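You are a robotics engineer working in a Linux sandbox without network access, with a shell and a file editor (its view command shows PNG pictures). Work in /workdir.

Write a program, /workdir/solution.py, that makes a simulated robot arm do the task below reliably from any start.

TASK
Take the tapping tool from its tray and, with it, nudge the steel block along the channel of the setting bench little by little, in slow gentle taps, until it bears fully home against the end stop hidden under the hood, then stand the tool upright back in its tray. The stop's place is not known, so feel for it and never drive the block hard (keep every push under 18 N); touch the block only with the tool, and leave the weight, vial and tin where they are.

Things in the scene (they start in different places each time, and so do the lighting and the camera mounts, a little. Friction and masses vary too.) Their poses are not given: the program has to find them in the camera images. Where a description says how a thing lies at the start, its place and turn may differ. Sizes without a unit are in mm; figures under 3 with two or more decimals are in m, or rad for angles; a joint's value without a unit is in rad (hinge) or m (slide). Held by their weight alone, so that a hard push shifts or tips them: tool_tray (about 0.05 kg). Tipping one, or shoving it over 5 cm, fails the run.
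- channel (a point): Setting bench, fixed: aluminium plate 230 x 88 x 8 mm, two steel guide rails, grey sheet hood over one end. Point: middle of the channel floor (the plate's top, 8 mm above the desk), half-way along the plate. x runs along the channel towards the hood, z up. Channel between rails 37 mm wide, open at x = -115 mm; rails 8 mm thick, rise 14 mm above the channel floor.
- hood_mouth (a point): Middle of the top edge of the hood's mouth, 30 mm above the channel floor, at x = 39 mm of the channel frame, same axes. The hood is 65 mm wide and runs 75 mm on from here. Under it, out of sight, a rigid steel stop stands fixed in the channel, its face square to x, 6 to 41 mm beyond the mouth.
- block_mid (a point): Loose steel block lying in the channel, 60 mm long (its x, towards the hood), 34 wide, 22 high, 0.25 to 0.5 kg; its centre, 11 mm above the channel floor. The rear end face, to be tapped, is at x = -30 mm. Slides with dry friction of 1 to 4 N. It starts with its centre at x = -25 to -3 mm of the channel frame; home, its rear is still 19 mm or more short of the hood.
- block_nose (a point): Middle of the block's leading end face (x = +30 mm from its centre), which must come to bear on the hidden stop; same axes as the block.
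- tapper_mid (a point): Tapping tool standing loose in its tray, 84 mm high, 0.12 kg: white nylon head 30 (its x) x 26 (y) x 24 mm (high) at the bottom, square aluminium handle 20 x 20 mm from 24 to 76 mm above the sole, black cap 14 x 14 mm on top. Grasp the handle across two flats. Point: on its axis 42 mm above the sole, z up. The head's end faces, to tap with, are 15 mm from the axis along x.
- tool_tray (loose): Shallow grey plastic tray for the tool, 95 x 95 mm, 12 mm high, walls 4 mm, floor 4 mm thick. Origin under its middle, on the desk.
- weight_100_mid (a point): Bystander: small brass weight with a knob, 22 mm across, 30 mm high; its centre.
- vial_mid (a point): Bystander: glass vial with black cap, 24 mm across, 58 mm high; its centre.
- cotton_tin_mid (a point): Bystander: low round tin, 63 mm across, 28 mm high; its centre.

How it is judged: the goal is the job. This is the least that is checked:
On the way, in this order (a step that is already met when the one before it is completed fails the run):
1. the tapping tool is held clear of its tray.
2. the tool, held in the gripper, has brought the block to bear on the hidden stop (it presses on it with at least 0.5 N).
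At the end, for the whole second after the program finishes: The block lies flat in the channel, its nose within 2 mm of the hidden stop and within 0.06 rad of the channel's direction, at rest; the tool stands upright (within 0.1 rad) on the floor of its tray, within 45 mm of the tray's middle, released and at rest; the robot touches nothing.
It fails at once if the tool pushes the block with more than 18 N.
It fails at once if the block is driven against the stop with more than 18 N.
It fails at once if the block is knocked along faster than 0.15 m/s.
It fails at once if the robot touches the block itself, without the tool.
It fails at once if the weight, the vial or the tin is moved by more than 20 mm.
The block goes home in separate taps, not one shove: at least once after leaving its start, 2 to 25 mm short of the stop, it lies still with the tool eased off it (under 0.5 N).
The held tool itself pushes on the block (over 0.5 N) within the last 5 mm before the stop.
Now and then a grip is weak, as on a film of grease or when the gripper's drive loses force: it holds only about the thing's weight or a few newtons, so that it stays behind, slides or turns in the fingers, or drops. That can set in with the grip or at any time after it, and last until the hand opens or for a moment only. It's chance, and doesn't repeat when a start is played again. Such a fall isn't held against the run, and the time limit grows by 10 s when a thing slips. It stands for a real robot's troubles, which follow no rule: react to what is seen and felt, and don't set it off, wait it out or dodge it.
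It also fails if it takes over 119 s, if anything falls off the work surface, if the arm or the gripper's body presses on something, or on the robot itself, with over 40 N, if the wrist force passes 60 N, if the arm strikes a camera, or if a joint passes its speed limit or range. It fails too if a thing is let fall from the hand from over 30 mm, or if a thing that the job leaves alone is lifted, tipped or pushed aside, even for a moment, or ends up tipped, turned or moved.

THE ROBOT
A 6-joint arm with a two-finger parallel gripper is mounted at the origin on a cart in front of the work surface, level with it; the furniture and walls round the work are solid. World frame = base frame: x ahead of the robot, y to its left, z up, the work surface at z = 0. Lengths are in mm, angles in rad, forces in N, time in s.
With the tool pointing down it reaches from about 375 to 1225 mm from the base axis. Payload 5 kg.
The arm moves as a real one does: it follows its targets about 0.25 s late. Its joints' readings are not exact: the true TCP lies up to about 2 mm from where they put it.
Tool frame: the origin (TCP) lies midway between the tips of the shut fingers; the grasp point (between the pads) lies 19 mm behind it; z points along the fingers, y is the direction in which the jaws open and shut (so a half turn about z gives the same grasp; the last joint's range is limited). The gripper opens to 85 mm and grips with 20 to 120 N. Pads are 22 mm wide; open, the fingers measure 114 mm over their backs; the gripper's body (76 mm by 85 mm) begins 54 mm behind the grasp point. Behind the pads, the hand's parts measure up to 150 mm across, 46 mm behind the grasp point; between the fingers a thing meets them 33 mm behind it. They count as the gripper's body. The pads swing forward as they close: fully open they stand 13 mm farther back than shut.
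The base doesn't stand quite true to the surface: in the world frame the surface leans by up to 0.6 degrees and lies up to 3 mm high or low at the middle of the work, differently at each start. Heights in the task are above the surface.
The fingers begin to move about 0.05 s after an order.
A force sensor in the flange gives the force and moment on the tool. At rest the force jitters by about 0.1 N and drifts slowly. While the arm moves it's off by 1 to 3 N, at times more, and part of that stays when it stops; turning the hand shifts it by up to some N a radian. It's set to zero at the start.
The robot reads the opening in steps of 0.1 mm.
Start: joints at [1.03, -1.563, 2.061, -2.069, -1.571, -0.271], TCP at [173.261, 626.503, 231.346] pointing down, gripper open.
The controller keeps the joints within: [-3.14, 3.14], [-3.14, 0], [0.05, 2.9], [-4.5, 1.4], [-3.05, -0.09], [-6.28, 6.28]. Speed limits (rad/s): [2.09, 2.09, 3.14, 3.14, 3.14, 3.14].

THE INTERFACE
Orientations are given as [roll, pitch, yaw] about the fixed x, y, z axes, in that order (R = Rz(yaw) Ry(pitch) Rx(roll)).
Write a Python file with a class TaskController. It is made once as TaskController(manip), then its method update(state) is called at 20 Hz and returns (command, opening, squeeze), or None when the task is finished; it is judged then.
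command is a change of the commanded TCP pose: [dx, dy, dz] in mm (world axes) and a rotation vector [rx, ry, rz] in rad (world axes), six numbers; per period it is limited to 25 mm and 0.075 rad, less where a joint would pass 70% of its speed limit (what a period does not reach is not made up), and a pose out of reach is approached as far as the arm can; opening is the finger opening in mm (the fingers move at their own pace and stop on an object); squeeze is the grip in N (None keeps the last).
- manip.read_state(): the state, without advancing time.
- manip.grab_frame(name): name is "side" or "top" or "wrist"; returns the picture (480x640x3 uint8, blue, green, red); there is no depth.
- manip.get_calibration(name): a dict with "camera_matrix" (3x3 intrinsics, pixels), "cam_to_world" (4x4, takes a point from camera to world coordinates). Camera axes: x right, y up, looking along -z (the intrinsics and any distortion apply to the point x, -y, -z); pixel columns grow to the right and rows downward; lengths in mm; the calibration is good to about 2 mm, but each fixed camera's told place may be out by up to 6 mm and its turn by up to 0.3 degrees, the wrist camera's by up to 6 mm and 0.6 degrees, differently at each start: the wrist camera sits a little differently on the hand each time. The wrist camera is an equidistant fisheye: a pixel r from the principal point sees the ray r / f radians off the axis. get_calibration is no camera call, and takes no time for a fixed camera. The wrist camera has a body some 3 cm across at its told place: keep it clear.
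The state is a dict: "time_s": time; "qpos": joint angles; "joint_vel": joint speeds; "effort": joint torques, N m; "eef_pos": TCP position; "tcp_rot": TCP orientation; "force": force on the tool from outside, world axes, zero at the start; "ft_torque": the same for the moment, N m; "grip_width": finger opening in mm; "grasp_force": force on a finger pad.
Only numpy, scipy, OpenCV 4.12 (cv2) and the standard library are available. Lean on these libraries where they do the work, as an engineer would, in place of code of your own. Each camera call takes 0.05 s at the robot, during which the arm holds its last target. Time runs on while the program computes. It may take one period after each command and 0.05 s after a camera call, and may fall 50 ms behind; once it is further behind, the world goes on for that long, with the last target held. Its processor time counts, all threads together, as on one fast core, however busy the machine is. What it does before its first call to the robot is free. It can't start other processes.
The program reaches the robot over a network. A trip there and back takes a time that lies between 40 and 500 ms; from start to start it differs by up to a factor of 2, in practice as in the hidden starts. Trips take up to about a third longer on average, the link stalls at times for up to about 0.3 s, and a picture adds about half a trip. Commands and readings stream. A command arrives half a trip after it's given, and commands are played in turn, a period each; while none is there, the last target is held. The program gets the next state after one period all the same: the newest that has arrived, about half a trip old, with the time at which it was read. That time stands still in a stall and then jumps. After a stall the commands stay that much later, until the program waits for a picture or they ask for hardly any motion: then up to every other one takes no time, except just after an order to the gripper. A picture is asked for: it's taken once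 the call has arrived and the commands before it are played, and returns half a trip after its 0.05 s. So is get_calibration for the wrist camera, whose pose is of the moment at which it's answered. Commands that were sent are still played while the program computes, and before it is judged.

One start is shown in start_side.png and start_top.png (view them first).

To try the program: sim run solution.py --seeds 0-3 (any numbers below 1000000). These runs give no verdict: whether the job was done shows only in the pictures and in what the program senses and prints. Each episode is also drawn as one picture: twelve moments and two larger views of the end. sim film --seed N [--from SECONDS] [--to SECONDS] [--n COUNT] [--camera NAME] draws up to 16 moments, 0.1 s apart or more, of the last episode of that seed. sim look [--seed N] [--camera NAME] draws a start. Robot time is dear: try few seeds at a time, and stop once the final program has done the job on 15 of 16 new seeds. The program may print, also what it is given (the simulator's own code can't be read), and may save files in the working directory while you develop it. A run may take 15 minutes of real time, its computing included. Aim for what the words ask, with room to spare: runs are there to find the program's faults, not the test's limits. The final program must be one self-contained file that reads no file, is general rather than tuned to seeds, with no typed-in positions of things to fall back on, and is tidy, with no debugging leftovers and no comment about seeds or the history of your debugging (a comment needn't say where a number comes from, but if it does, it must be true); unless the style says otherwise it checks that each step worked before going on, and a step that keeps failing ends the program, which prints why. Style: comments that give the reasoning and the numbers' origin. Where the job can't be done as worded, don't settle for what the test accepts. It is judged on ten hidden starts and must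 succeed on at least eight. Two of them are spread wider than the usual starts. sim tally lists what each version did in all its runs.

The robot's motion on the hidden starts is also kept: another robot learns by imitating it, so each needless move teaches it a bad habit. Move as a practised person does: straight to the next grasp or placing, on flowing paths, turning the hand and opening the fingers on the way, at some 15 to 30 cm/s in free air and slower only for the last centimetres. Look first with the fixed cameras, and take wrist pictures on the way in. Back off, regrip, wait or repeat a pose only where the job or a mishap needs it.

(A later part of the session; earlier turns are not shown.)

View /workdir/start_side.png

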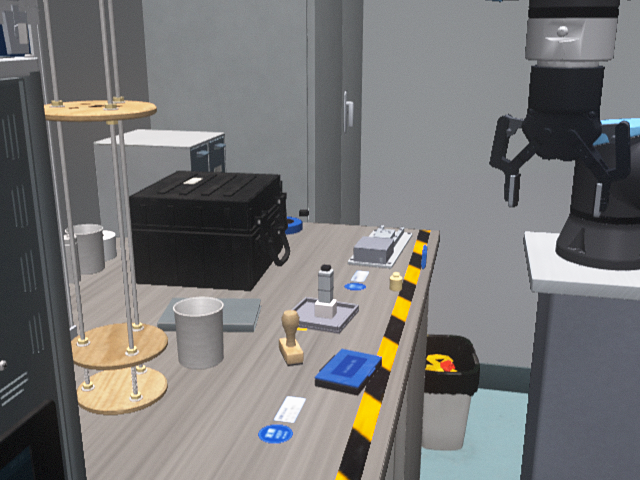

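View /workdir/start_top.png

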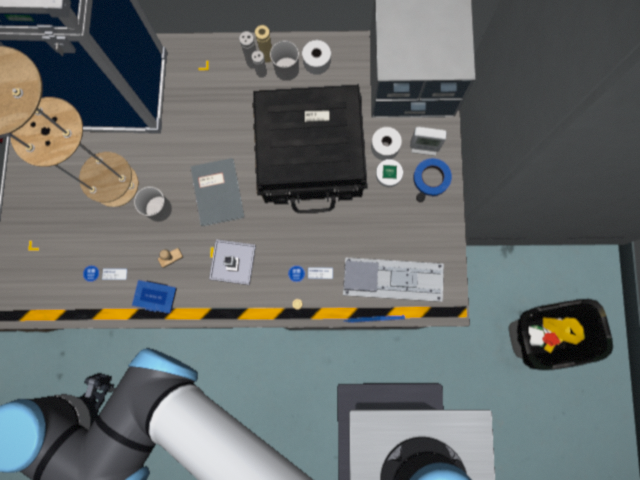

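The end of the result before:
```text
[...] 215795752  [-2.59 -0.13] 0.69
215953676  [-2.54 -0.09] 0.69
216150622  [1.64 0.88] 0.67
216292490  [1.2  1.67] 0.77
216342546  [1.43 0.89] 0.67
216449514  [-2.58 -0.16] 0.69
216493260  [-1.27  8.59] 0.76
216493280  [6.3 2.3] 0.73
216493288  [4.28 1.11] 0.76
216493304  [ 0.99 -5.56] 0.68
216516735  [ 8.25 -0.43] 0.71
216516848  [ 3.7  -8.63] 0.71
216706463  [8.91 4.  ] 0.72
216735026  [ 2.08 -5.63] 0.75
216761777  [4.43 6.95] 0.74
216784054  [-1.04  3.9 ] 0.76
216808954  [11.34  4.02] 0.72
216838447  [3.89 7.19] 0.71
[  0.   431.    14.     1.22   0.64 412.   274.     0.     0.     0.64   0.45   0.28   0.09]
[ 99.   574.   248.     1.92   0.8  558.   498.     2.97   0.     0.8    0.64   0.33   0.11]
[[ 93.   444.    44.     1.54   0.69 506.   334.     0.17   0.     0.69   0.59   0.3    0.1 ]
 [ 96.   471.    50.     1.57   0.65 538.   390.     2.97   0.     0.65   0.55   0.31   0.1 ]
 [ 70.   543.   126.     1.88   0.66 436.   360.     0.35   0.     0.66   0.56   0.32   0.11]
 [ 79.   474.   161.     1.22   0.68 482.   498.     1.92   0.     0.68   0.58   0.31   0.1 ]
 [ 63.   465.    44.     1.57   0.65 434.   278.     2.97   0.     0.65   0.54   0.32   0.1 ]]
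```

```bash
cd /workdir && cat solution.py
```

```bash
cd /workdir && grep -n "RES\|SCORES\|print(" solution.py; cat dev/mk.py; cat dev/mode.txt; sim tally
```

```text
"""Tap the steel block home against its hidden stop, then return the tool to its tray.

Seeing: each thing is a handful of boxes whose edges are fitted to the pictures; colours
change from start to start, shapes do not. The top camera finds things roughly, the wrist
camera places them to about a millimetre and watches how the tool sits in the fingers.
Feeling: readings arrive too late to stop a push by force alone, so near the stop the
command never leads the last place known to be free by more than is harmless.

Lengths are in mm, poses are 4x4 matrices. The tool's frame has its origin in the sole.
"""
from collections import deque
from itertools import product

import cv2
import numpy as np
from scipy.ndimage import map_coordinates, maximum_filter
from scipy.optimize import least_squares
from scipy.spatial.transform import Rotation

cv2.setNumThreads(1)  # all threads count against the clock
inv, norm = np.linalg.inv, np.linalg.norm
X, Y, Z = np.eye(3)
PERIOD = 0.05

# Gripping
OPEN = 48.0                  # 14 mm of room on each side of the 20 mm handle
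SQUEEZE = 80.0               # held a 23 N push on the head without the tool turning
TIP_HEIGHT = 40.0            # fingertips above the sole: pads on the handle, cap 8 mm clear of the palm
HANDLE_WIDTH = (15.5, 23.0)  # outside this the fingers hold the 14 mm cap, the head or nothing
LEAN = 0.7                   # a lying tool is taken this far off plumb, about half the quarter turn it needs
ATTEMPTS = 8                 # passes through the job; one mishap costs up to three

# Moving
FAST, NEAR = 320.0, 130.0  # peak speeds, mm/s, in free air and on the way down to things
TURN_RATE = 1.3            # peak rad/s; the interface allows 1.5
WRIST_RANGE = 4.6          # of the last joint's 6.28; the rest is left for the base's swing
LOOK_HEIGHT = 125.0        # fingertips above the tool's sole for a look: 40 mm over the cap
SEARCH_HEIGHT = 200.0      # from here the wrist camera covers where a dropped tool can get to
CARRY_HEIGHT = 78.0        # sole above the desk: 20 mm over the vial, the tallest thing on the way
PAUSE_HEIGHT = 52.0        # sole above the floor for a look: clears the block even after a 30 mm slide

# Tapping
SOLE_HEIGHT = 6.0          # above the channel floor: the head meets the block's face over 16 mm
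REACH = 45.0               # tool axis to block centre when they touch: 15 + 30
GAP = 5.0                  # left between head and block on coming down
HOME_RANGE = (15.0, 50.0)  # block centre when home: mouth at 39, stop 6 to 41 beyond, nose at 30
SIGHT_MARGIN = 3.5         # the wrist camera places the head against the block to about 2 mm
STRIDE = 4.5               # advance per tap
TAP_SPEED = 10.0           # mm/s, far below the 150 mm/s at which the block counts as knocked
LEAD = 1.1                 # the stop pushes back with about 11 N per mm commanded, so about 12 N here
EASE = 1.7                 # drawn back after a tap: more than LEAD, so that the head comes off
GRIP_STIFFNESS = 28.0      # N/mm, the measured part of that give which the joints do not show
BLOCKED_FORCE = 6.5        # well above the block's friction of at most 4 N


class Slipped(Exception):
    """The tool is not sitting in the fingers as it should."""


class Shifted(Slipped):
    """A slip after which the tool is still held, in a way that has just been seen."""


class Failed(Exception):
    """The job cannot be carried on."""


# ---------------------------------------------------------------------------- geometry

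def pose(position=(0, 0, 0), rotvec=(0, 0, 0)):
    T = np.eye(4)
    T[:3, :3] = Rotation.from_rotvec(rotvec).as_matrix()
    T[:3, 3] = position
    return T


def apply(T, points):
    return points @ T[:3, :3].T + T[:3, 3]


def turn_between(A, B):
    """The rotation vector, in world axes, that turns A into B."""
    return Rotation.from_matrix(B[:3, :3] @ A[:3, :3].T).as_rotvec()


def yaw_of(T):
    return np.arctan2(T[1, 0], T[0, 0])


def at_height(T, z):
    return pose(Z * (z - T[2, 3])) @ T


def upright(T):
    return pose(T[:3, 3], Z * yaw_of(T))


def apart(A, B):
    """Distance seen from above."""
    return norm(A[:2, 3] - B[:2, 3])


def tcp_pose(state):
    return pose(state["eef_pos"], Rotation.from_euler("xyz", state["tcp_rot"]).as_rotvec())


def grid(*axes):
    return np.stack(np.meshgrid(*axes, indexing="ij"), -1).reshape(-1, len(axes)).astype(float)


def span(reach, step):
    return np.arange(-reach, reach + step / 2, step)


def flat_grid(reach, step):
    return grid(span(reach, step), span(reach, step), [0])


def peaks(image, count, spacing):
    where = np.argwhere(image == maximum_filter(image, spacing))
    return where[np.argsort(-image[tuple(where.T)])[:count]]


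# ---------------------------------------------------------------------------- models

class Model:
    """Boxes (x0, x1, y0, y1, z0, z1, grey tone), with points sampled along the edges that run
    along the given axes. A fit is fully trusted only if `enough` of those points are in view."""

    def __init__(self, boxes, spacing, axes=(0, 1, 2), enough=10):
        self.enough = enough
        boxes = np.array(boxes, float)
        self.lo, self.hi, self.tone = boxes[:, 0:6:2], boxes[:, 1:6:2], boxes[:, 6]
        points, tangents = [], []
        for lo, hi in zip(self.lo, self.hi):
            size = hi - lo
            for axis in (a for a in axes if size[a] >= 2):
                # A flat mark has only its top edges.
                ticks = [[b] if b - a < 0.5 else [a, b] for a, b in zip(lo, hi)]
                n = max(1, int(size[axis] / spacing))
                ticks[axis] = lo[axis] + size[axis] * (np.arange(n) + 0.5) / n
                points.append(grid(*ticks))
                tangents.append(np.tile(np.eye(3)[axis], (len(points[-1]), 1)))
        self.points, self.tangents = np.vstack(points), np.vstack(tangents)

    def cast(self, T, eye, rays):
        """Distance and brightness where each ray first meets the model posed at T."""
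        origin, d = apply(inv(T), eye), rays @ T[:3, :3] + 1e-12
        a = (self.lo - origin).T[:, None, :] / d.T[:, :, None]
        b = (self.hi - origin).T[:, None, :] / d.T[:, :, None]
        near = np.minimum(a, b)
        enter = near.max(0)
        enter[(enter > np.maximum(a, b).min(0)) | (enter < 0)] = np.inf
        k, box = np.arange(len(d)), enter.argmin(1)
        axis = near[:, k, box].argmax(0)
        upward = -np.sign(d[k, axis]) * T[2, axis]
        # The light comes from above: upright faces look about half as bright as level ones.
        return enter[k, box], self.tone[box] * (0.55 + 0.45 * upward.clip(0))


def mirrored(*boxes):
    return [box for x0, x1, y0, y1, *rest in boxes
            for box in ((x0, x1, y0, y1, *rest), (x0, x1, -y1, -y0, *rest))]


def mark(x, y, z, length, width):
    """A dark screw head or engraving; sampled mid-edge, a square stands in for a disc."""
    return x - length / 2, x + length / 2, y - width / 2, y + width / 2, z, z + 0.1, 60


# Sizes are the task's. Tones, marks and finger parts were measured in wrist pictures;
# tones serve only to tell which side of an edge is the brighter.
DESK_TONE = 115.0
# Rails, block and plate can be alike in tone, so they are given too little contrast to count as edges.
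BENCH_BOXES = [(-115, 115, -44, 44, -8, 0, 205), (39, 114, -32.5, 32.5, 28.5, 30, 125),
               *mirrored((-115, 113, 18.5, 26.5, 0, 14, 180), (39, 114, 31, 32.5, 0, 28.5, 125),
                         *[mark(x, 22.5, 14, 6, 6) for x in (-86, -31, 24)],
                         *[mark(x, 37.5, 0, 7, 7) for x in (-107, 107)])]
BENCH = Model(BENCH_BOXES, 6)
# Its long edges fit anywhere along its length and would outvote the few that lie across it.
BENCH_ACROSS = Model(BENCH_BOXES, 6, axes=[1])
BLOCK = Model([(-30, 30, -17, 17, 0, 22, 180), mark(-18.7, 0, 22, 1.2, 20),
               *mirrored(mark(-6.5, 9, 22, 6, 6))], 3.1)
# The tool's parts have rounded edges, so they are drawn a little short; two dark rings gird the handle.
TOOL = Model([(-15, 15, -13, 13, 0.7, 23.5, 230), (-10, 10, -10, 10, 25, 76, 205),
              (-6.8, 6.8, -6.8, 6.8, 78.2, 84, 25),
              *[(-10.1, 10.1, -10.1, 10.1, z - 0.6, z + 0.6, 60) for z in (46, 70.8)]], 3, enough=30)
CAP = Z * 80
# In the TCP frame: the fully open pads with the links round them, and the hand on the handle.
OPEN_PADS = Model(mirrored((-10.9, 10.9, 42.6, 44, -52.1, -14.9, 45),
                           (-10.9, 10.9, 44, 49.1, -52.1, -14.9, 180)), 2)
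OPEN_LINKS = Model(mirrored((-20, 5, 41, 75, -75, -52.2, 45), (-7, 7, 49.2, 56, -52, -22, 45)), 99)
SHUT_HAND = Model(mirrored((-10.9, 10.9, 10.1, 11.2, -39.5, -2.5, 45),
                           (-10.9, 10.9, 11.2, 16.3, -39.5, -2.5, 180),
                           (-7, 7, 16.3, 23, -40, -9, 45), (-15, 13, 9, 70, -110, -40, 45)), 99)
GOOD_GRIP = pose(Z * TIP_HEIGHT, X * np.pi)  # the tool in the TCP frame, jaws across the head's y
HALF_TURN = pose(rotvec=Z * np.pi)


def support_height(scene, desk, points):
    """The height of whatever lies under each point: a thing in the scene, or else the desk."""
    eye = np.r_[points[:, :2].mean(0), 1e5]  # so far up that the rays are as good as plumb
    rays = (points - eye) / norm(points - eye, axis=1, keepdims=True)
    return np.max([np.full(len(points), desk), *[eye[2] - m.cast(T, eye, rays)[0] for m, T in scene]], 0)


def is_standing(tool):
    return tool[2, 2] > 0.9


# ---------------------------------------------------------------------------- seeing

class View:
    """One picture with the camera that took it. A scene is a list of (model, pose)."""

    def __init__(self, image, matrix, camera, fisheye):
        self.image, self.camera, self.fisheye = image, camera, fisheye
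        self.focal, self.centre = np.diag(matrix)[:2], matrix[:2, 2]
        self.grey = cv2.GaussianBlur(image.astype(np.float32).mean(2), (0, 0), 0.7)
        self.eye = camera[:3, 3]
        self.ground = DESK_TONE  # the brightness of whatever is not modelled

    def project(self, points):
        c = (points - self.eye) @ self.camera[:3, :3] * [1, -1, -1]
        r = np.hypot(c[..., :1], c[..., 1:2]) + 1e-9
        scale = np.arctan2(r, c[..., 2:]) / r if self.fisheye else 1 / c[..., 2:]
        return c[..., :2] * scale * self.focal + self.centre

    def rays(self, pixels):
        m = (pixels - self.centre) / self.focal
        r = norm(m, axis=1) + 1e-9
        d = np.c_[m, r / np.tan(r) if self.fisheye else np.ones_like(r)] * [1, -1, -1]
        return d / norm(d, axis=1, keepdims=True) @ self.camera[:3, :3].T

    def sample(self, pixels):
        return map_coordinates(self.grey, [pixels[..., 1], pixels[..., 0]], order=1, mode="nearest")

    def take_ground_round(self, point):
        """Read the ground's tone round a point, since glare can make the tray nearly as bright
        as the tool, and return how much that tone varies."""
        tones = self.sample(self.project(point + flat_grid(36, 4)))
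        self.ground = float(np.median(tones))
        return np.median(abs(tones - self.ground))

    def plan(self, image, xs, ys, z):
        """The image redrawn as a map of the plane at height z, and the points of that map."""
        points = grid(xs, ys, [z]).reshape(len(xs), len(ys), 3)
        pixels = self.project(points).astype(np.float32)
        return points, cv2.remap(image, pixels, None, cv2.INTER_LINEAR, borderMode=cv2.BORDER_REPLICATE)

    def render(self, scene, pixels):
        rays = self.rays(pixels)
        depth, shade = np.full(len(rays), np.inf), np.full(len(rays), self.ground)
        for model, T in scene:
            d, s = model.cast(T, self.eye, rays)
            shade, depth = np.where(d < depth, s, shade), np.minimum(d, depth)
        return depth, shade

    def edges(self, model, T, others):
        """The model's edge points that should show, with image normals towards the brighter side."""
        scene = [(model, T), *others]
        world = apply(T, model.points)
        pixels = self.project(world)
        along = self.project(apply(T, model.points + model.tangents)) - pixels
        normals = along[:, ::-1] * [1, -1] / (norm(along, axis=1, keepdims=True) + 1e-9)
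        seen = (pixels > 4).all(1) & (pixels < np.array(self.grey.shape[::-1]) - 5).all(1)
        seen &= self.render(scene, pixels)[0] > norm(world - self.eye, axis=1) - 0.7
        points, pixels, normals = model.points[seen], pixels[seen], normals[seen]
        step = self.render(scene, pixels + 0.7 * normals)[1] - self.render(scene, pixels - 0.7 * normals)[1]
        clear = abs(step) > 35
        return points[clear], (normals * np.sign(step)[:, None])[clear]

    def agreement(self, pixels, normals):
        """From 1, every edge is there, to about 0 for chance."""
        return np.tanh((self.sample(pixels + normals) - self.sample(pixels - normals)) / 25).mean(-1)

    def nearest_edges(self, pixels, normals, reach):
        """Where the picture brightens most along each normal, and whether it does at all."""
        s = span(reach + 1, 0.5)
        grey = self.sample(pixels[:, None] + s[:, None] * normals[:, None])
        rise, s = grey[:, 2:] - grey[:, :-2], s[1:-1]
        before, here, after = rise[:, :-2], rise[:, 1:-1], rise[:, 2:]
        crest = (here >= before) & (here >= after) & (here > 4)
        i = (crest * here / (1 + (s[1:-1] / reach) ** 2)).argmax(1)
        k = np.arange(len(pixels))
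        a, b, c = before[k, i], here[k, i], after[k, i]
        offset = s[i + 1] + 0.25 * (a - c) / np.minimum(a - 2 * b + c, -1e-6)  # parabola's top
        return pixels + offset[:, None] * normals, crest[k, i]

    def search(self, model, guesses, shifts, others=()):
        """The best of the guessed poses under the world shifts, as (pose, agreement)."""
        best = guesses[0], -1.0
        for T in guesses:
            points, normals = self.edges(model, T, others)
            if len(points) >= 8:
                k = max(1, len(points) // 70)
                score = self.agreement(self.project(apply(T, points[::k]) + shifts[:, None]), normals[::k])
                if score.max() > best[1]:
                    best = pose(shifts[score.argmax()]) @ T, score.max()
        return best

    def fit(self, model, start, doubt, others=(), reaches=(4, 2.5, 1.5)):
        """Refine a pose, as (pose, agreement).

        doubt says how far off it may be along and about the model's own axes; 0 holds an axis.
        """
        doubt = np.array(doubt, float)
        free = doubt > 0

        def moved(x):
            change = np.zeros(6)
            change[free] = x * doubt[free]
            return start @ pose(change[:3], change[3:])

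        def residuals(x, points, hits, normals, reach):
            e = ((self.project(apply(moved(x), points)) - hits) * normals).sum(1) / (reach / 3)
            return np.r_[np.sign(e) * np.sqrt(np.log1p(e * e)), 0.5 * x]  # Cauchy loss, and the prior

        x = np.zeros(free.sum())
< truncated lines 320-718 >
...shifts = grid(span(reach, 0.5), span(1, 1), [0]) @ bench[:3, :3].T
        block, _ = view.search(BLOCK, [bench @ pose(X * block_x)], shifts, [(BENCH, bench), *others])
        fine = (2.5, 1.5)
        bench, bench_seen = view.fit(BENCH, bench, [3, 3, 3, 0.003, 0.003, 0.02], [(BLOCK, block), *others], fine)
        block, block_seen = view.fit(BLOCK, block, [2, 1, 0, 0, 0, 0.02], [(BENCH, bench), *others], fine)
        _, across_seen = slide_bench(view, bench, 1, [(BLOCK, block), *others])
        SCORES.append((bench_seen,across_seen,block_seen))
        return (bench, (inv(bench) @ block)[0, 3]) if min(bench_seen, across_seen, block_seen) > 0.4 else None

    def see_bench_past_tool(self, view, hand, afresh):
        """see_bench with the tool in the hand; a second picture is taken if need be."""
        for again in (False, True):
            if again:
                view, hand = yield from self.look()
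            found = self.see_bench(view, [(SHUT_HAND, hand), (TOOL, hand @ self.grip)], afresh or again)
            if found:
                return found
        raise Failed("the wrist camera does not show the bench and the block")

    def see_grip(self, view, hand, turn=0.06):
        """The tool in the TCP frame. Between flat pads it can only slide, or turn about y."""
        others = [(SHUT_HAND, hand), *self.scene()]
        doubt = [3, 1, 3, 0.003, turn, 0.003]
        shifts = grid(span(5, 1), span(1, 1), span(6, 2)) @ hand[:3, :3].T
        T, _ = view.search(TOOL, [hand @ self.grip], shifts, others)
        T, seen = view.fit(TOOL, T, doubt, others)
        if seen < 0.65:  # not where it was: try every way of having slid and turned
            pivot = pose(-Z * 19)
            guesses = [hand @ pivot @ pose(rotvec=Y * angle) @ inv(pivot) @ pose(Z * slide) @ GOOD_GRIP
                       for angle in span(0.48, 0.06) for slide in (0, 13, 26, 39)]
            shifts = grid(span(7.5, 1.5), [0], span(7.5, 1.5)) @ hand[:3, :3].T
            wide, _ = view.search(TOOL, guesses, shifts, others)
            T, seen = best_of([(T, seen), view.fit(TOOL, wide, [3, 1, 3, 0.003, 0.06, 0.003], others)])
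        if seen < 0.35:
            raise Slipped("the tool does not show between the fingers")
        return inv(hand) @ T

    def grip_moved(self, view, hand):
        """Whether the tool has shifted in the fingers; if so, the new grip is noted."""
        grip = self.see_grip(view, hand)
        moved = grip_shift(view, hand, self.grip, grip) > 2.5  # about 1.5 mm; the fit repeats to half that
        if moved:
            self.grip, self.from_tray = grip, False
        return moved

    def check_grip(self, moved):
        if moved:
            raise Shifted("the tool has shifted in the fingers")
        if self.state["grasp_force"] < SQUEEZE / 2:
            raise Shifted("the grip has gone weak")

    # ------------------------------------------------------------------------ taking the tool

    def hand_for(self, tool):
        """The hand's pose for taking the tool where it stands, or for reaching down on it where it lies."""
        if not is_standing(tool):
            # Flat on the two upright sides, the camera over the head, where the lean lifts it.
            ahead = -tool[:3, 2]
            jaws = min(tool[:3, 0], tool[:3, 1], key=lambda axis: abs(axis[2]))
            jaws = jaws * np.sign(np.cross(ahead, jaws) @ -Z)
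            T = pose(apply(tool, Z * 44))
            T[:3, :3] = np.column_stack([ahead, jaws, np.cross(ahead, jaws)])
            return T
        # The tool is alike both ways round. Take the way that needs less turning, now and
        # towards the hood, leaning to the one that keeps the camera off the crowded back of the desk.
        wish = self.bench[:3, 0] - 0.3 * X
        if apart(self.target, tool) < 40 and self.target[:3, 0] @ wish > -0.5:
            wish = wish + 2 * self.target[:3, 0]
        return (tool if tool[:3, 0] @ wish >= 0 else tool @ HALF_TURN) @ inv(GOOD_GRIP)

    def go_over(self, place, yaw, height):
        """Bring the empty hand, pointing down, over a place; it rises clear before it moves across."""
        there = pose([*place[:2], height], Z * yaw) @ pose(rotvec=X * np.pi)
        rise = [(at_height(self.target, height), FAST)] if self.target[2, 3] < height else []
        yield from self.move(*rise, (there, FAST))

    def locate_tool(self):
        """Get over the loose tool and place it with the wrist camera."""
        for enough in (0.55, 0.45, 0.45):  # less will do for a tool that a search has just found there
            hand = self.hand_for(self.tool)
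            yield from self.go_over(hand[:3, 3], yaw_of(hand), self.tool[2, 3] + LOOK_HEIGHT)
            view, _ = yield from self.look()
            tool, seen = place_tool(view, self.tool, self.scene(), 21 if self.rest is None else 15)
            if seen > enough:
                self.tool = tool
                if self.rest is None:
                    self.rest = tool
                return
            yield from self.search_for_tool(view)
        raise Failed("the tool cannot be made out from close by")

    def search_for_tool(self, view):
        """Search the picture at hand, then from higher up: where the tool was lost, and to
        either side of there along the way between tray and bench."""
        lost, yaw = self.tool, yaw_of(self.target)
        way = (self.bench - (lost if self.rest is None else self.rest))[:3, 3]
        for along in (None, 0, 150, -150):
            if along is not None:
                # The camera's view is centred some 40 mm ahead of the fingers.
                place = lost[:3, 3] + along * way / norm(way) - 40 * self.target[:3, 0]
                yield from self.go_over(place, yaw, SEARCH_HEIGHT)
                view, _ = yield from self.look()
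            if apart(lost, self.bench) < 180:  # the tool may have come down on it, or moved the block
                self.bench, self.block = self.see_bench(view, [], afresh=True) or (self.bench, self.block)
            tool, seen = find_dropped_tool(view, lost[:3, 3], self.scene(), self.desk(lost))
            if seen > 0.5:
                self.tool = tool
                return
        raise Failed("the tool is nowhere to be seen")

    def shut_on_handle(self):
        """Close once the arm has arrived, or it would press the tool down; gives a picture."""
        yield from self.wait(0.35)
        self.opening = 0.0
        view, hand = yield from self.look(0.4)
        if not HANDLE_WIDTH[0] < self.state["grip_width"] < HANDLE_WIDTH[1]:
            yield from self.release()
            raise Slipped("the fingers did not close on the handle")
        self.width, self.last_held = self.state["grip_width"], hand
        return view, hand

    def release(self):
        self.grip = self.width = None
        self.opening = OPEN
        yield from self.wait(0.15)  # the arm's own lag gives the fingers the rest of their time

    def grasp(self, from_above):
        hand = self.hand_for(self.tool)
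        self.opening = OPEN
        line_up = [(pose(Z * 65) @ hand, NEAR)] if from_above else []  # fingertips still above the cap
        yield from self.move(*line_up, (hand, NEAR), overlap=0.45)
        view, hand = yield from self.shut_on_handle()
        self.grip = GOOD_GRIP
        self.grip = self.see_grip(view, hand, turn=0.002)  # standing, it cannot be tilted
        self.from_tray = self.tool_in_tray()
        if self.from_tray:
            self.rest = upright(hand @ self.grip)
        self.check_grip(moved=False)

    def set_down(self, place):
        """Stand the held tool at a place and let go."""
        if not self.lined_up(place):
            yield from self.carry_to(pose(Z * PAUSE_HEIGHT) @ place)
            # Had it slid down unnoticed, it would be rammed into the floor.
            self.grip_moved(*(yield from self.look(0.1)))
        # A grip taken in the tray repeats the height it was taken at; any other is known to about 2 mm.
        clearance = 0.5 if self.from_tray else 2.5
        yield from self.move((self.holding(pose(Z * clearance) @ place), NEAR))
        yield from self.wait(0.35)
        self.tool = place
        yield from self.release()

    # ------------------------------------------------------------------------ tapping

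    def behind_block(self, height):
        return self.bench @ pose([self.block_guess() - REACH - GAP, 0, height])

    def enter_channel(self):
        """Bring the head down between the rails behind the block, looking on the way."""
        line_up = []
        if self.block is None or not self.lined_up(self.behind_block(0)):
            yield from self.carry_to(self.behind_block(PAUSE_HEIGHT))
            view, hand = yield from self.look()
            moved = self.grip_moved(view, hand)
            self.bench, self.block = yield from self.see_bench_past_tool(view, hand, afresh=True)
            self.check_grip(moved)
            line_up = [(self.holding(self.behind_block(32)), NEAR)]  # still 10 mm above the block
        yield from self.move(*line_up, (self.holding(self.behind_block(SOLE_HEIGHT)), NEAR / 2), overlap=0.2)

    def tap_home(self):
        """Tap, ease off and look, until a tap is stopped by more than friction."""
        def room(block):  # how much farther the block surely goes without meeting the stop
            return max(HOME_RANGE[0] - block, 0) - SIGHT_MARGIN

        feeler = Feeler(self.target, self.bench[:3, 0], GAP + min(room(self.block), STRIDE))
        goal, idle = GAP, 0
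        while True:
            goal += STRIDE
            yield from self.push(feeler, goal)
            # The arm finishes the tap while it is told to ease off, so keep feeling meanwhile.
            goal, dwell = feeler.x, 0 if feeler.blocked else 2
            for x in [goal] * dwell + [goal - EASE] * 9:
                feeler.read(self.state)
                yield from self.step_to(feeler.towards(x))

            view, hand = yield from self.look(0)
            moved, before = self.grip_moved(view, hand), self.block
            _, self.block = yield from self.see_bench_past_tool(view, hand, afresh=False)
            # Resistance counts as the stop only where the stop can be.
            self.home = feeler.blocked and not moved and self.block > HOME_RANGE[0] - SIGHT_MARGIN
            self.check_grip(moved)
            if self.home:
                self.say(f"the block bears on the stop, {self.block + 30 - 39:.0f} mm inside the hood")
                return
            idle = idle + 1 if self.block - before < 1 else 0
            if idle == 3:
                raise Failed("the block does not move, though it is not home")
            if self.block > HOME_RANGE[1] + SIGHT_MARGIN:
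                raise Failed("no stop was felt where there should be one")
            if feeler.blocked:  # a jam, so go on by feel alone
                feeler.free = feeler.x
            else:  # going by the picture or by the tap, whichever puts the block farther on
                feeler.free = max(feeler.free, goal + room(max(self.block, before + STRIDE)))

    # ------------------------------------------------------------------------ mishaps

    def recover(self):
        """Stop and see what became of the tool."""
        self.width, self.from_tray = None, False
        view, hand = yield from self.look()
        if self.state["grip_width"] < 10:
            self.say("the tool has left the hand")
            lost = upright(self.last_held @ self.grip)
            on_tray = apart(lost, self.rest) < 30
            floor = support_height(self.scene(), self.desk(lost) + 4 * on_tray, lost[None, :3, 3])[0]
            self.tool = at_height(lost, floor)
            yield from self.release()
            return
        self.width = self.state["grip_width"]
        self.grip_moved(view, hand)
        yield from self.regrip()

    def regrip(self):
        """Stand the tool in the tray or the channel, whichever is nearer, and take it afresh."""
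        places = [self.rest] if self.block is None else [self.rest, self.behind_block(0)]
        place = min(places, key=lambda T: apart(T, self.target))
        yield from self.set_down(place)
        if not (self.home and place is self.rest):
            yield from self.grasp(from_above=False)

    def lying_grasp(self):
        """The hand's pose, its opening, and how much it must be raised to keep the fingers off
        their surroundings, for the grasp along the lying handle that can go lowest."""
        options = []
        for opening, shift in product((OPEN, 34), (0, 12, 22)):
            hand = self.hand_for(self.tool) @ pose(-X * shift, Y * LEAN)
            side = np.arange(12, opening / 2 + 15, 3)  # what a finger covers or sweeps, with 2 mm to spare
            fingers = apply(hand, grid(span(12, 6), np.r_[-side, side], [0, -15, -30]))
            # The tray's turn is not known, so its 12 mm walls are taken to be anywhere near it.
            desk = self.desk(hand) + 12 * (apart(hand, self.rest) < 110)
            lift = (support_height(self.scene(), desk, fingers) + 2 - fingers[:, 2]).max()
            options.append((hand, opening, max(lift, 2)))
        lowest = min(lift for _, _, lift in options)
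        if lowest > 14:  # the pads would barely reach the handle
            raise Failed("the tool lies where the fingers cannot get at it")
        return next(option for option in options if option[2] < lowest + 2)

    def stand_tool_up(self):
        """Take the lying tool with a leaning hand and stand it in the tray."""
        self.say("the tool has fallen over")
        hand, self.opening, lift = self.lying_grasp()
        above = pose(Z * (lift + 5)) @ hand
        yield from self.move((pose(Z * 50) @ above, NEAR), (above, NEAR / 2))
        yield from self.feel_down(5)
        view, hand = yield from self.shut_on_handle()
        tool, seen = place_tool(view, self.tool, [(SHUT_HAND, hand), *self.scene()], 7.5)
        grip = inv(hand) @ (tool if seen > 0.55 else self.tool)
        grip[1, 3] = 0  # the jaws have centred it

        # Standing, it has the hand leaning the other way: let that be towards the bench,
        # where everything is low. This grip is known only to some 6 mm, so the floor is felt for.
        place = pose(self.rest[:3, 3] + Z * 8)
        lean, wish = -inv(grip)[:2, 2], (self.bench - self.rest)[:2, 3]
        there = place @ pose(rotvec=Z * (np.arctan2(*wish[::-1]) - np.arctan2(*lean[::-1]))) @ inv(grip)
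        high = self.rest[2, 3] + LOOK_HEIGHT
        self.grip = grip
        try:
            yield from self.move((at_height(self.target, high), NEAR), (at_height(there, high), FAST), (there, NEAR))
            yield from self.feel_down(14)
            self.tool = at_height(upright(there @ grip), self.rest[2, 3])
        except Slipped:
            self.tool = at_height(upright(tcp_pose(self.state)), self.desk(self.target))
        yield from self.release()

SCORES=[]
RES=[]
```

```text
384:    RES.extend(results)
544:        print(f"{self.state['time_s']:5.1f} s  {text}")
724:        SCORES.append((bench_seen,across_seen,block_seen))
992:SCORES=[]
993:RES=[]
"""Builds dev/run.py: the solution plus a recorder (and optional extra code)."""
import sys
s=open('/workdir/solution.py').read()
s+='''

import pickle, os, time as _t
_Base=TaskController
class _Tap:
    def __init__(s,m,rec): s.m=m; s.rec=rec
    def grab_frame(s,n):
        im=s.m.grab_frame(n); s.rec['pics'].append((n,im,s.m.read_state())); return im
    def get_calibration(s,n):
        c=s.m.get_calibration(n); s.rec['cal'][n]=c; return c
    def read_state(s): return s.m.read_state()
class TaskController(_Base):
    def __init__(s,m):
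        s.rec=dict(pics=[],cal={},log=[],said=[]); super().__init__(_Tap(m,s.rec)); s.name='/workdir/data/r_%d.pkl'%int(_t.time()*1000%1e9+os.getpid()%7)
    def say(s,t): s.rec['said'].append((s.state['time_s'],t)); super().say(t)
    def update(s,st):
        try: c=super().update(st)
        except Exception:
            s.dump(); raise
        s.rec['log'].append((st,s.target,s.opening))
        if c is None: s.dump()
        else: c=s.tamper(st,c)
        return c
    def tamper(s,st,c): return c
    def dump(s):
        s.rec.update(mount=s.mount,bench=s.bench,rest=s.rest); pickle.dump(s.rec,open(s.name,'wb')); print(s.name)
'''
if len(sys.argv)>1: s+=open(sys.argv[1]).read()
open('/workdir/dev/run.py','w').write(s)
version 1, dev/cap0.py: 1 runs, on seeds 0; peak wrist force 0 N, highest fall 0 mm, largest shift of a thing to be left alone 0 mm
version 2, dev/exp1.py: 1 runs, on seeds 0; peak wrist force 1 N, highest fall 0 mm, largest shift of a thing to be left alone 0 mm
version 3, dev/exp2.py: 1 runs, on seeds 0; peak wrist force 23 N, highest fall 0 mm, largest shift of a thing to be left alone 0 mm
version 4, dev/exp2b.py: 1 runs, on seeds 0; peak wrist force 19 N, highest fall 0 mm, largest shift of a thing to be left alone 0 mm
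version 5, dev/run.py: 1 runs, on seeds 1; peak wrist force 15 N, highest fall 0 mm, largest shift of a thing to be left alone 0 mm
version 6, dev/run.py: 6 runs, on seeds 2-7; peak wrist force 11 N, highest fall 0 mm, largest shift of a thing to be left alone 0 mm
version 7, dev/run.py: 3 runs, on seeds 3,8; peak wrist force 10 N, highest fall 56 mm, largest shift of a thing to be left alone 0 mm
version 8, dev/run.py: 2 runs, on seeds 3; peak wrist force 60 N, highest fall 48 mm, largest shift of a thing to be left alone 0 mm
version 9, dev/run.py: 3 runs, on seeds 3,5,7; peak wrist force 12 N, highest fall 38 mm, largest shift of a thing to be left alone 0 mm
version 10, dev/run.py: 3 runs, on seeds 3,5,7; peak wrist force 17 N, highest fall 39 mm, largest shift of a thing to be left alone 0 mm
version 11, dev/run.py: 7 runs, on seeds 3,9-14; peak wrist force 15 N, highest fall 33 mm, largest shift of a thing to be left alone 0 mm
version 12, dev/run.py: 6 runs, on seeds 17,24,78,82,87,92; peak wrist force 11 N, highest fall 0 mm, largest shift of a thing to be left alone 0 mm
The program as it stands hasn't run.
```

```bash
cd /workdir && sed -n 318,722p solution.py
```

```text

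        x = np.zeros(free.sum())
        for reach in reaches:
            points, normals = self.edges(model, moved(x), others)
            if len(points) < 8:
                return start, 0.0
            hits, found = self.nearest_edges(self.project(apply(moved(x), points)), normals, reach)
            x = least_squares(residuals, x, method="lm", max_nfev=8 * (len(x) + 1), xtol=1e-3, ftol=1e-3,
                              args=(points[found], hits[found], normals[found], reach)).x
        trust = min(len(points) / model.enough, 1)  # a few edges at the picture's rim prove nothing
        return moved(x), trust * self.agreement(self.project(apply(moved(x), points)), normals)


def best_of(results):
    return max(results, key=lambda result: result[1])


def slopes(image):
    """Brightness gradients, capped so that a faint edge counts nearly as much as a strong one."""
    g = np.dstack([cv2.Sobel(image, cv2.CV_32F, *order) / 8 for order in ((1, 0), (0, 1))])
    return g / np.sqrt((g * g).sum(2, keepdims=True) + 36)


def plate_template(yaw):
    """The bright plate's outline from above, at 4 mm to the pixel."""
    local = apply(pose(rotvec=-Z * yaw), flat_grid(132, 4))
    plate = (abs(local[:, :2]) < [115, 44]).all(1).reshape(67, 67)
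    return slopes(cv2.GaussianBlur(plate.astype(np.float32) * 90, (0, 0), 0.8))


PLATE_YAWS = np.radians(np.arange(0, 180, 6))
PLATE_TEMPLATES = [plate_template(yaw) for yaw in PLATE_YAWS]


def desk_axes(step):
    """The ground ahead of the robot that the arm can reach and the top camera can see."""
    return np.arange(330, 900, step), np.arange(-250, 800, step)


def slide_bench(view, bench, reach, others=()):
    """The bench moved along its length to where its cross edges fit, as (pose, agreement)."""
    return view.search(BENCH_ACROSS, [bench], np.outer(span(reach, 0.5), bench[:3, 0]), others)


def match_bench(view, T):
    """The bench shifted by up to 99 mm along and 9 mm across to where a drawing of it fits
    the top picture best, as (pose, correlation)."""
    strip = view.sample(view.project(apply(T, grid(span(231, 3), span(66, 3), [0])))).reshape(155, 45)
    drawn = view.render([(BENCH, T)], view.project(apply(T, grid(span(132, 3), span(57, 3), [0]))))[1]
    drawn = cv2.GaussianBlur(drawn.reshape(89, 39).astype(np.float32), (0, 0), 1)
    _, likeness, _, (across, along) = cv2.minMaxLoc(cv2.matchTemplate(strip, drawn, cv2.TM_CCOEFF_NORMED))
    return T @ pose([3 * along - 99, 3 * across - 9, 0]), likeness


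def find_bench(view):
    """The bench in the top picture, as (pose, mean of edge agreement and correlation)."""
    points, plan = view.plan(view.grey, *desk_axes(4), 8)
    padded = cv2.copyMakeBorder(slopes(plan), 33, 33, 33, 33, cv2.BORDER_CONSTANT)
    scores = np.array([cv2.matchTemplate(padded, t, cv2.TM_CCORR) for t in PLATE_TEMPLATES])
    results = []
    # The hood hides a third of the plate and is hardly lighter than the desk, so the outline
    # tells neither which end is which nor quite where the plate lies along its length.
    for (i, j), end in product(peaks(scores.max(0), 3, 25), (0, np.pi)):
        T, _ = match_bench(view, pose(points[i, j], Z * (PLATE_YAWS[scores[:, i, j].argmax()] + end)))
        T, seen = view.fit(BENCH, T, [2, 4, 0, 0, 0, 0.06], reaches=(3, 2, 1.5))
        results.append((T, (seen + match_bench(view, T)[1]) / 2))
    RES.extend(results)
    return best_of(results)


def match_drawing(view, foot, degrees):
    """The best of the given turns for a tool standing at foot, as (pose, correlation).

    From the top camera it is a dozen blurred pixels across, too few for edges.
    """
    middle = view.project(foot + Z * 45)
    patch = view.sample(middle + flat_grid(12, 0.5)[:, :2]).reshape(49, 49)
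    results = []
    for yaw in np.radians(degrees):
        T = pose(foot, Z * yaw)
        drawn = view.render([(TOOL, T)], middle + flat_grid(10, 0.5)[:, :2])[1].reshape(41, 41)
        drawn = cv2.GaussianBlur(drawn.astype(np.float32), (0, 0), 2.4)
        results.append((T, cv2.matchTemplate(patch, drawn, cv2.TM_CCOEFF_NORMED).max()))
    return best_of(results)


def find_standing_tool(view):
    """Try the tool under every cap-like dark spot; tape rolls and the vial make such spots too."""
    points, plan = view.plan(view.grey, *desk_axes(2), 84)
    # A cap is darker than the map 10 mm away in every direction; the vial's lid is too wide for that.
    ring = cv2.circle(np.zeros((11, 11), np.uint8), (5, 5), 5, 1)
    spots = cv2.erode(cv2.dilate(plan, np.ones((3, 3))), ring) - 1.5 * plan
    results = []
    for i, j in peaks(spots, 8, 9):
        foot = points[i, j] - CAP
        clutter = view.take_ground_round(foot)  # the tray's floor is plain, a tape roll's setting is not
        _, likeness = match_drawing(view, foot, range(0, 180, 36))
        results.append((foot, likeness + min(spots[i, j], 45) / 100 - clutter / 40))
    foot, _ = best_of(results)
    view.take_ground_round(foot)
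    return match_drawing(view, foot, range(0, 180, 10))


def place_tool(view, guess, scene, reach):
    """The loose tool near a guess, as (pose, agreement). Its nearly square head is tried both ways round."""
    view.take_ground_round(guess[:3, 3])
    shifts = grid(span(reach, 1.5), span(reach, 1.5), span(4, 4) - 2)
    if is_standing(guess):
        guesses, doubt = [guess @ pose(rotvec=Z * turn) for turn in span(0.6, 0.2)], [4, 4, 3, 0, 0, 0.2]
    else:
        middle = pose(apply(guess, Z * 42))
        guesses = [middle @ pose(rotvec=Z * turn) @ inv(middle) @ guess for turn in span(0.12, 0.06)]
        doubt = [4, 4, 4, 0.05, 0.05, 0.05]
    T, _ = view.search(TOOL, guesses, shifts, scene)
    same, other = (view.fit(TOOL, T @ pose(rotvec=Z * turn), doubt, scene) for turn in (0, np.pi / 2))
    T, seen = other if other[1] > same[1] + 0.03 else same
    # Rounded corners make the tool look small, and so a measured 1 % farther away than it is.
    return pose(0.01 * (view.eye - T[:3, 3])) @ T, seen


def resting_poses(ray, eye, scene, desk):
    """The ways the tool could be standing or lying with its cap on a line of sight."""
    def on_ray(z):
        return eye + ray * (z - eye[2]) / ray[2]

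    def under(points):
        return support_height(scene, desk, points).max()

    floors = {round(under(on_ray(desk + rise)[None])) for rise in (80, 90, 115)} | {round(desk)}
    poses = [pose(on_ray(z + 80) - CAP, Z * yaw) for z in floors for yaw in np.arange(4) * np.pi / 8]
    # Lying, it rests on the end of the handle, 10 mm under its axis, and on the head, 14 mm under.
    cap = on_ray(under(on_ray(desk + 20) + flat_grid(6, 6)) + 10)
    for yaw in np.radians(np.arange(0, 360, 12)):
        heading = pose(cap, Z * yaw)
        head = under(apply(heading, flat_grid(10, 10) - X * 68)) + 14
        slope = np.arcsin(np.clip((head - cap[2]) / 68, -0.6, 0.6))
        poses.append(heading @ pose(rotvec=Y * (np.pi / 2 + slope)) @ pose(-CAP))
    return poses


def find_dropped_tool(view, near, scene, desk):
    """Look for the cap among the small dark spots in view, then for the rest of the tool on it."""
    value = cv2.GaussianBlur(view.image.max(2).astype(np.float32), (0, 0), 2)
    # Dark, and with something bright close by in every direction, unlike stripes and large things.
    ring = cv2.circle(np.zeros((37, 37), np.uint8), (18, 18), 18, 1)
    spots = cv2.erode(cv2.dilate(value, np.ones((9, 9))), ring) / (value + 15)
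    view.take_ground_round(near)
    results = []
    for pixel in peaks(spots[:320], 8, 21)[:, ::-1]:  # the hand fills the rows below
        poses = resting_poses(view.rays(pixel[None])[0], view.eye, scene, desk)
        results.append(view.search(TOOL, poses, flat_grid(6, 1.5), scene))
    results.sort(key=lambda result: -result[1])
    return best_of(place_tool(view, T, scene, 4.5) for T, _ in results[:2])


def grip_shift(view, hand, a, b):
    """How far apart two grips put the head and the top of the handle in the picture, in pixels."""
    corners = np.array([[15, 0, 24], [10, 0, 76]])
    return norm(view.project(apply(hand @ a, corners)) - view.project(apply(hand @ b, corners)), axis=1).max()


# ---------------------------------------------------------------------------- feeling

class Feeler:
    """A straight line along which the hand feels its way; x is its advance from the origin.

    The command is kept within LEAD of the farthest place known to be free. However late the
    readings come, an obstacle just beyond that place is then met with a harmless force.
    """

    def __init__(self, origin, direction, free):
        self.origin, self.direction, self.free, self.x = origin, direction, free, 0.0
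        self.tare()

    def tare(self):
        """The sensor's offset wanders, so each push takes its zero from its first readings.
        The arm's lag ensures that those are from before the push."""
        self.zero, self.pushes, self.blocked = [], deque([0.0] * 3, 3), False

    def read(self, state):
        force = -state["force"] @ self.direction
        if len(self.zero) < 4:
            self.zero.append(force)
        self.pushes.append(force - np.mean(self.zero))
        self.blocked |= np.mean(self.pushes) > BLOCKED_FORCE
        offset = state["eef_pos"] - self.origin[:3, 3]
        x = offset @ self.direction
        if norm(offset - x * self.direction) < 1.5:  # late readings may be from before the line
            self.free = max(self.free, x - max(self.pushes[-1], 0) / GRIP_STIFFNESS)

    def towards(self, goal):
        """The next period's pose."""
        step = TAP_SPEED * PERIOD
        self.x = min(np.clip(goal, self.x - step, self.x + step), self.free + LEAD)
        return pose(self.direction * self.x) @ self.origin


# ---------------------------------------------------------------------------- the job

class TaskController:
    """The job is written as generators that yield one command per period."""

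    def __init__(self, manip):
        self.manip = manip
        self.steps = self.job()
        self.state = self.target = None
        self.opening = 85.0
        self.matrix = self.mount = None  # the wrist camera, and its pose in the TCP frame
        self.bench = self.block = None   # the channel's pose; the block's x in it, once seen close up
        self.tool = None                 # where the loose tool is thought to be
        self.rest = None                 # the tool's place in its tray
        self.grip = None                 # the tool in the TCP frame, while it is held
        self.width = None                # the opening at which it is held, while that is watched
        self.last_held = None            # the hand's pose at the last such reading
        self.from_tray = False           # still held just as it was taken from the tray
        self.home = False

    def update(self, state):
        self.state = state
        try:
            return next(self.steps, None)
        except Failed as reason:
            self.say(f"giving up: {reason}")
            return None

    def say(self, text):
        print(f"{self.state['time_s']:5.1f} s  {text}")

    def job(self):
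        self.target = tcp_pose(self.state)
        self.survey()
        mishap = None
        for _ in range(ATTEMPTS):
            try:
                if mishap and self.grip is not None:
                    yield from (self.regrip() if isinstance(mishap, Shifted) else self.recover())
                mishap = None
                if self.grip is None:
                    yield from self.locate_tool()
                    if not is_standing(self.tool):
                        yield from self.stand_tool_up()
                        continue
                    if self.home and self.tool_in_tray():
                        self.say("done: the block is home and the tool stands in its tray")
                        return
                    yield from self.grasp(from_above=True)
                if not self.home:
                    yield from self.enter_channel()
                    yield from self.tap_home()
                yield from self.set_down(self.rest)
            except Slipped as reason:
                self.say(f"mishap: {reason}")
                mishap = reason
        raise Failed("the tool keeps slipping or falling over")

    # ------------------------------------------------------------------------ moving

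    def step_to(self, T):
        if self.width is not None:
            # A weak grip reads up to 3 mm wider than a firm one; the cap is 6 mm narrower than the handle.
            if not -3.5 < self.state["grip_width"] - self.width < 5:
                raise Slipped("the fingers have lost the handle")
            self.last_held = tcp_pose(self.state)
        command = np.r_[T[:3, 3] - self.target[:3, 3], turn_between(self.target, T)]
        self.target = T
        yield command, self.opening, SQUEEZE

    def wait(self, seconds):
        for _ in range(round(seconds / PERIOD)):
            yield from self.step_to(self.target)

    def move(self, *legs, overlap=0.3):
        """Move through (pose, peak speed) legs. Each starts before the last has ended, which
        rounds the corners."""
        start, previous, plan, begin, end = self.target, self.target, [], 0.0, 0.0
        wrist = self.state["qpos"][5]
        for T, speed in legs:
            # A turn is a yaw about the vertical plus a tilt about the hand's own axes. The yaw
            # takes the long way round if the short one would wind the last joint too far.
            yaw = (yaw_of(T) - yaw_of(previous) + np.pi) % (2 * np.pi) - np.pi
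            if abs(wrist - yaw) > max(WRIST_RANGE, abs(wrist) + 0.5):
                yaw -= np.sign(yaw) * 2 * np.pi
            wrist -= yaw
            tilt = turn_between(np.eye(4), inv(pose(rotvec=Z * yaw) @ previous) @ T)
            shift = T[:3, 3] - previous[:3, 3]
            # A minimum-jerk move peaks at 1.875 times its mean speed. The root term keeps
            # short moves under 1 m/s^2.
            time = max(1.875 * norm(shift) / speed, 1.875 * np.hypot(yaw, norm(tilt)) / TURN_RATE,
                       0.076 * np.sqrt(norm(shift)), PERIOD)
            begin = max(begin, end - min(overlap, time / 2))
            plan.append((begin, time, shift, yaw, tilt))
            previous, end = T, max(end, begin + time)
        for now in np.arange(PERIOD, end + PERIOD, PERIOD):
            T = start.copy()
            for begin, time, shift, yaw, tilt in plan:
                u = np.clip((now - begin) / time, 0, 1)
                u = u ** 3 * (10 - 15 * u + 6 * u * u)
                T[:3, 3] += u * shift
                T[:3, :3] = (pose(rotvec=Z * u * yaw) @ T @ pose(rotvec=u * tilt))[:3, :3]
            yield from self.step_to(T)

    def push(self, feeler, goal):
        """Feel along a line until the goal is commanded or something is in the way."""
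        feeler.tare()
        deadline = self.state["time_s"] + 15
        while feeler.x < goal and not feeler.blocked:
            if self.state["time_s"] > deadline:
                raise Failed("the arm is not following its commands")
            feeler.read(self.state)
            yield from self.step_to(feeler.towards(goal))

    def feel_down(self, depth):
        """Lower the hand by up to a depth, stopping on whatever it meets."""
        yield from self.wait(0.3)
        feeler = Feeler(self.target, -Z, 0)
        yield from self.push(feeler, depth)
        if feeler.blocked:
            yield from self.move((pose(Z * LEAD) @ self.target, NEAR))

    def holding(self, tool):
        """The hand's pose that brings the held tool to the given pose."""
        return tool @ inv(self.grip)

    def lined_up(self, place):
        """Whether the held tool can go straight to a place without brushing a rail or the block."""
        tool = self.target @ self.grip
        return apart(tool, place) < 8 and norm(turn_between(upright(tool), place)) < 0.1

    def carry_to(self, tool):
        """Straight up until the fingers would be clear of a tool that stayed behind, across,
        and down to the given pose."""
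        there = self.holding(tool)
        z = there[2, 3]
        if apart(self.target, there) > 30:
            z += self.desk(tool) + CARRY_HEIGHT - tool[2, 3]
        yield from self.move((at_height(self.target, z), FAST), (at_height(there, z), FAST), (there, NEAR),
                             overlap=0.35)

    # ------------------------------------------------------------------------ looking

    def survey(self):
        """Find the bench and the tool from above, and the wrist camera's true mount."""
        top = self.manip.get_calibration("top")
        for _ in range(3):
            view = View(self.manip.grab_frame("top"), top["camera_matrix"], top["cam_to_world"], False)
            (self.bench, bench_seen), (self.tool, tool_seen) = find_bench(view), find_standing_tool(view)
            if bench_seen > 0.28 and tool_seen > 0.6:
                break
        else:
            raise Failed("the top camera does not show both the bench and the tool")

        # The told mount may be 6 mm out, more than the head's room in the channel. The open
        # pads are at known places on the hand, so seeing them corrects it.
        wrist = self.manip.get_calibration("wrist")
        self.matrix, hand = wrist["camera_matrix"], self.target
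        view = View(self.manip.grab_frame("wrist"), self.matrix, wrist["cam_to_world"], True)
        T, _ = view.search(OPEN_PADS, [hand], grid(span(9, 1), span(9, 1), span(5, 5)), [(OPEN_LINKS, hand)])
        T, seen = view.fit(OPEN_PADS, T, [4, 4, 4, 0.001, 0.001, 0.001], [(OPEN_LINKS, T)])
        if seen < 0.4:
            raise Failed("the wrist camera does not show the finger pads")
        self.mount = inv(T) @ view.camera

    def look(self, settle=0.4):
        """A wrist picture and the hand's pose in it. The state that comes with a picture is
        some tenths of a second younger, so the lagging arm is first let all but stop."""
        yield from self.wait(settle)
        image = self.manip.grab_frame("wrist")
        self.state = self.manip.read_state()
        hand = tcp_pose(self.state)
        if norm((hand - self.target)[:3, 3]) > 25:
            raise Failed("the arm has not gone where it was sent")
        return View(image, self.matrix, hand @ self.mount, True), hand

    def block_guess(self):
        """Until it has been seen, the middle of the stretch it starts in, -25 to -3."""
        return -14 if self.block is None else self.block

    def scene(self):
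        return [(BENCH, self.bench), (BLOCK, self.bench @ pose(X * self.block_guess()))]

    def desk(self, place):
        """The desk's height at a place, from the nearer of the 8 mm plate and the 4 mm tray floor."""
        if self.rest is not None and apart(place, self.rest) < apart(place, self.bench):
            return self.rest[2, 3] - 4
        return self.bench[2, 3] - 8

    def tool_in_tray(self):
        """Near the spot it was taken from, and down on the floor there."""
        return apart(self.tool, self.rest) < 15 and abs(self.tool[2, 3] - self.rest[2, 3]) < 7

    def see_bench(self, view, others, afresh):
        """The channel's pose and the block's x in it, or None if they do not show."""
        bench, block_x, reach = self.bench, self.block, 10
        if afresh:  # the top camera may be out by 6 mm and by 0.3 degrees over 1.4 m
            guesses = [bench @ pose(rotvec=Z * turn) for turn in span(0.03, 0.03)]
            bench, _ = view.search(BENCH, guesses, flat_grid(22, 2), others)
            bench, _ = view.fit(BENCH, bench, [5, 5, 5, 0.003, 0.003, 0.03], others, (6, 4))
            bench, _ = slide_bench(view, bench, 40, others)
            bench, _ = view.fit(BENCH, bench, [5, 5, 5, 0.003, 0.003, 0.03], others, (4,))
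            block_x, reach = self.block_guess(), 22
        shifts = grid(span(reach, 0.5), span(1, 1), [0]) @ bench[:3, :3].T
        block, _ = view.search(BLOCK, [bench @ pose(X * block_x)], shifts, [(BENCH, bench), *others])
        fine = (2.5, 1.5)
        bench, bench_seen = view.fit(BENCH, bench, [3, 3, 3, 0.003, 0.003, 0.02], [(BLOCK, block), *others], fine)
        block, block_seen = view.fit(BLOCK, block, [2, 1, 0, 0, 0, 0.02], [(BENCH, bench), *others], fine)
```

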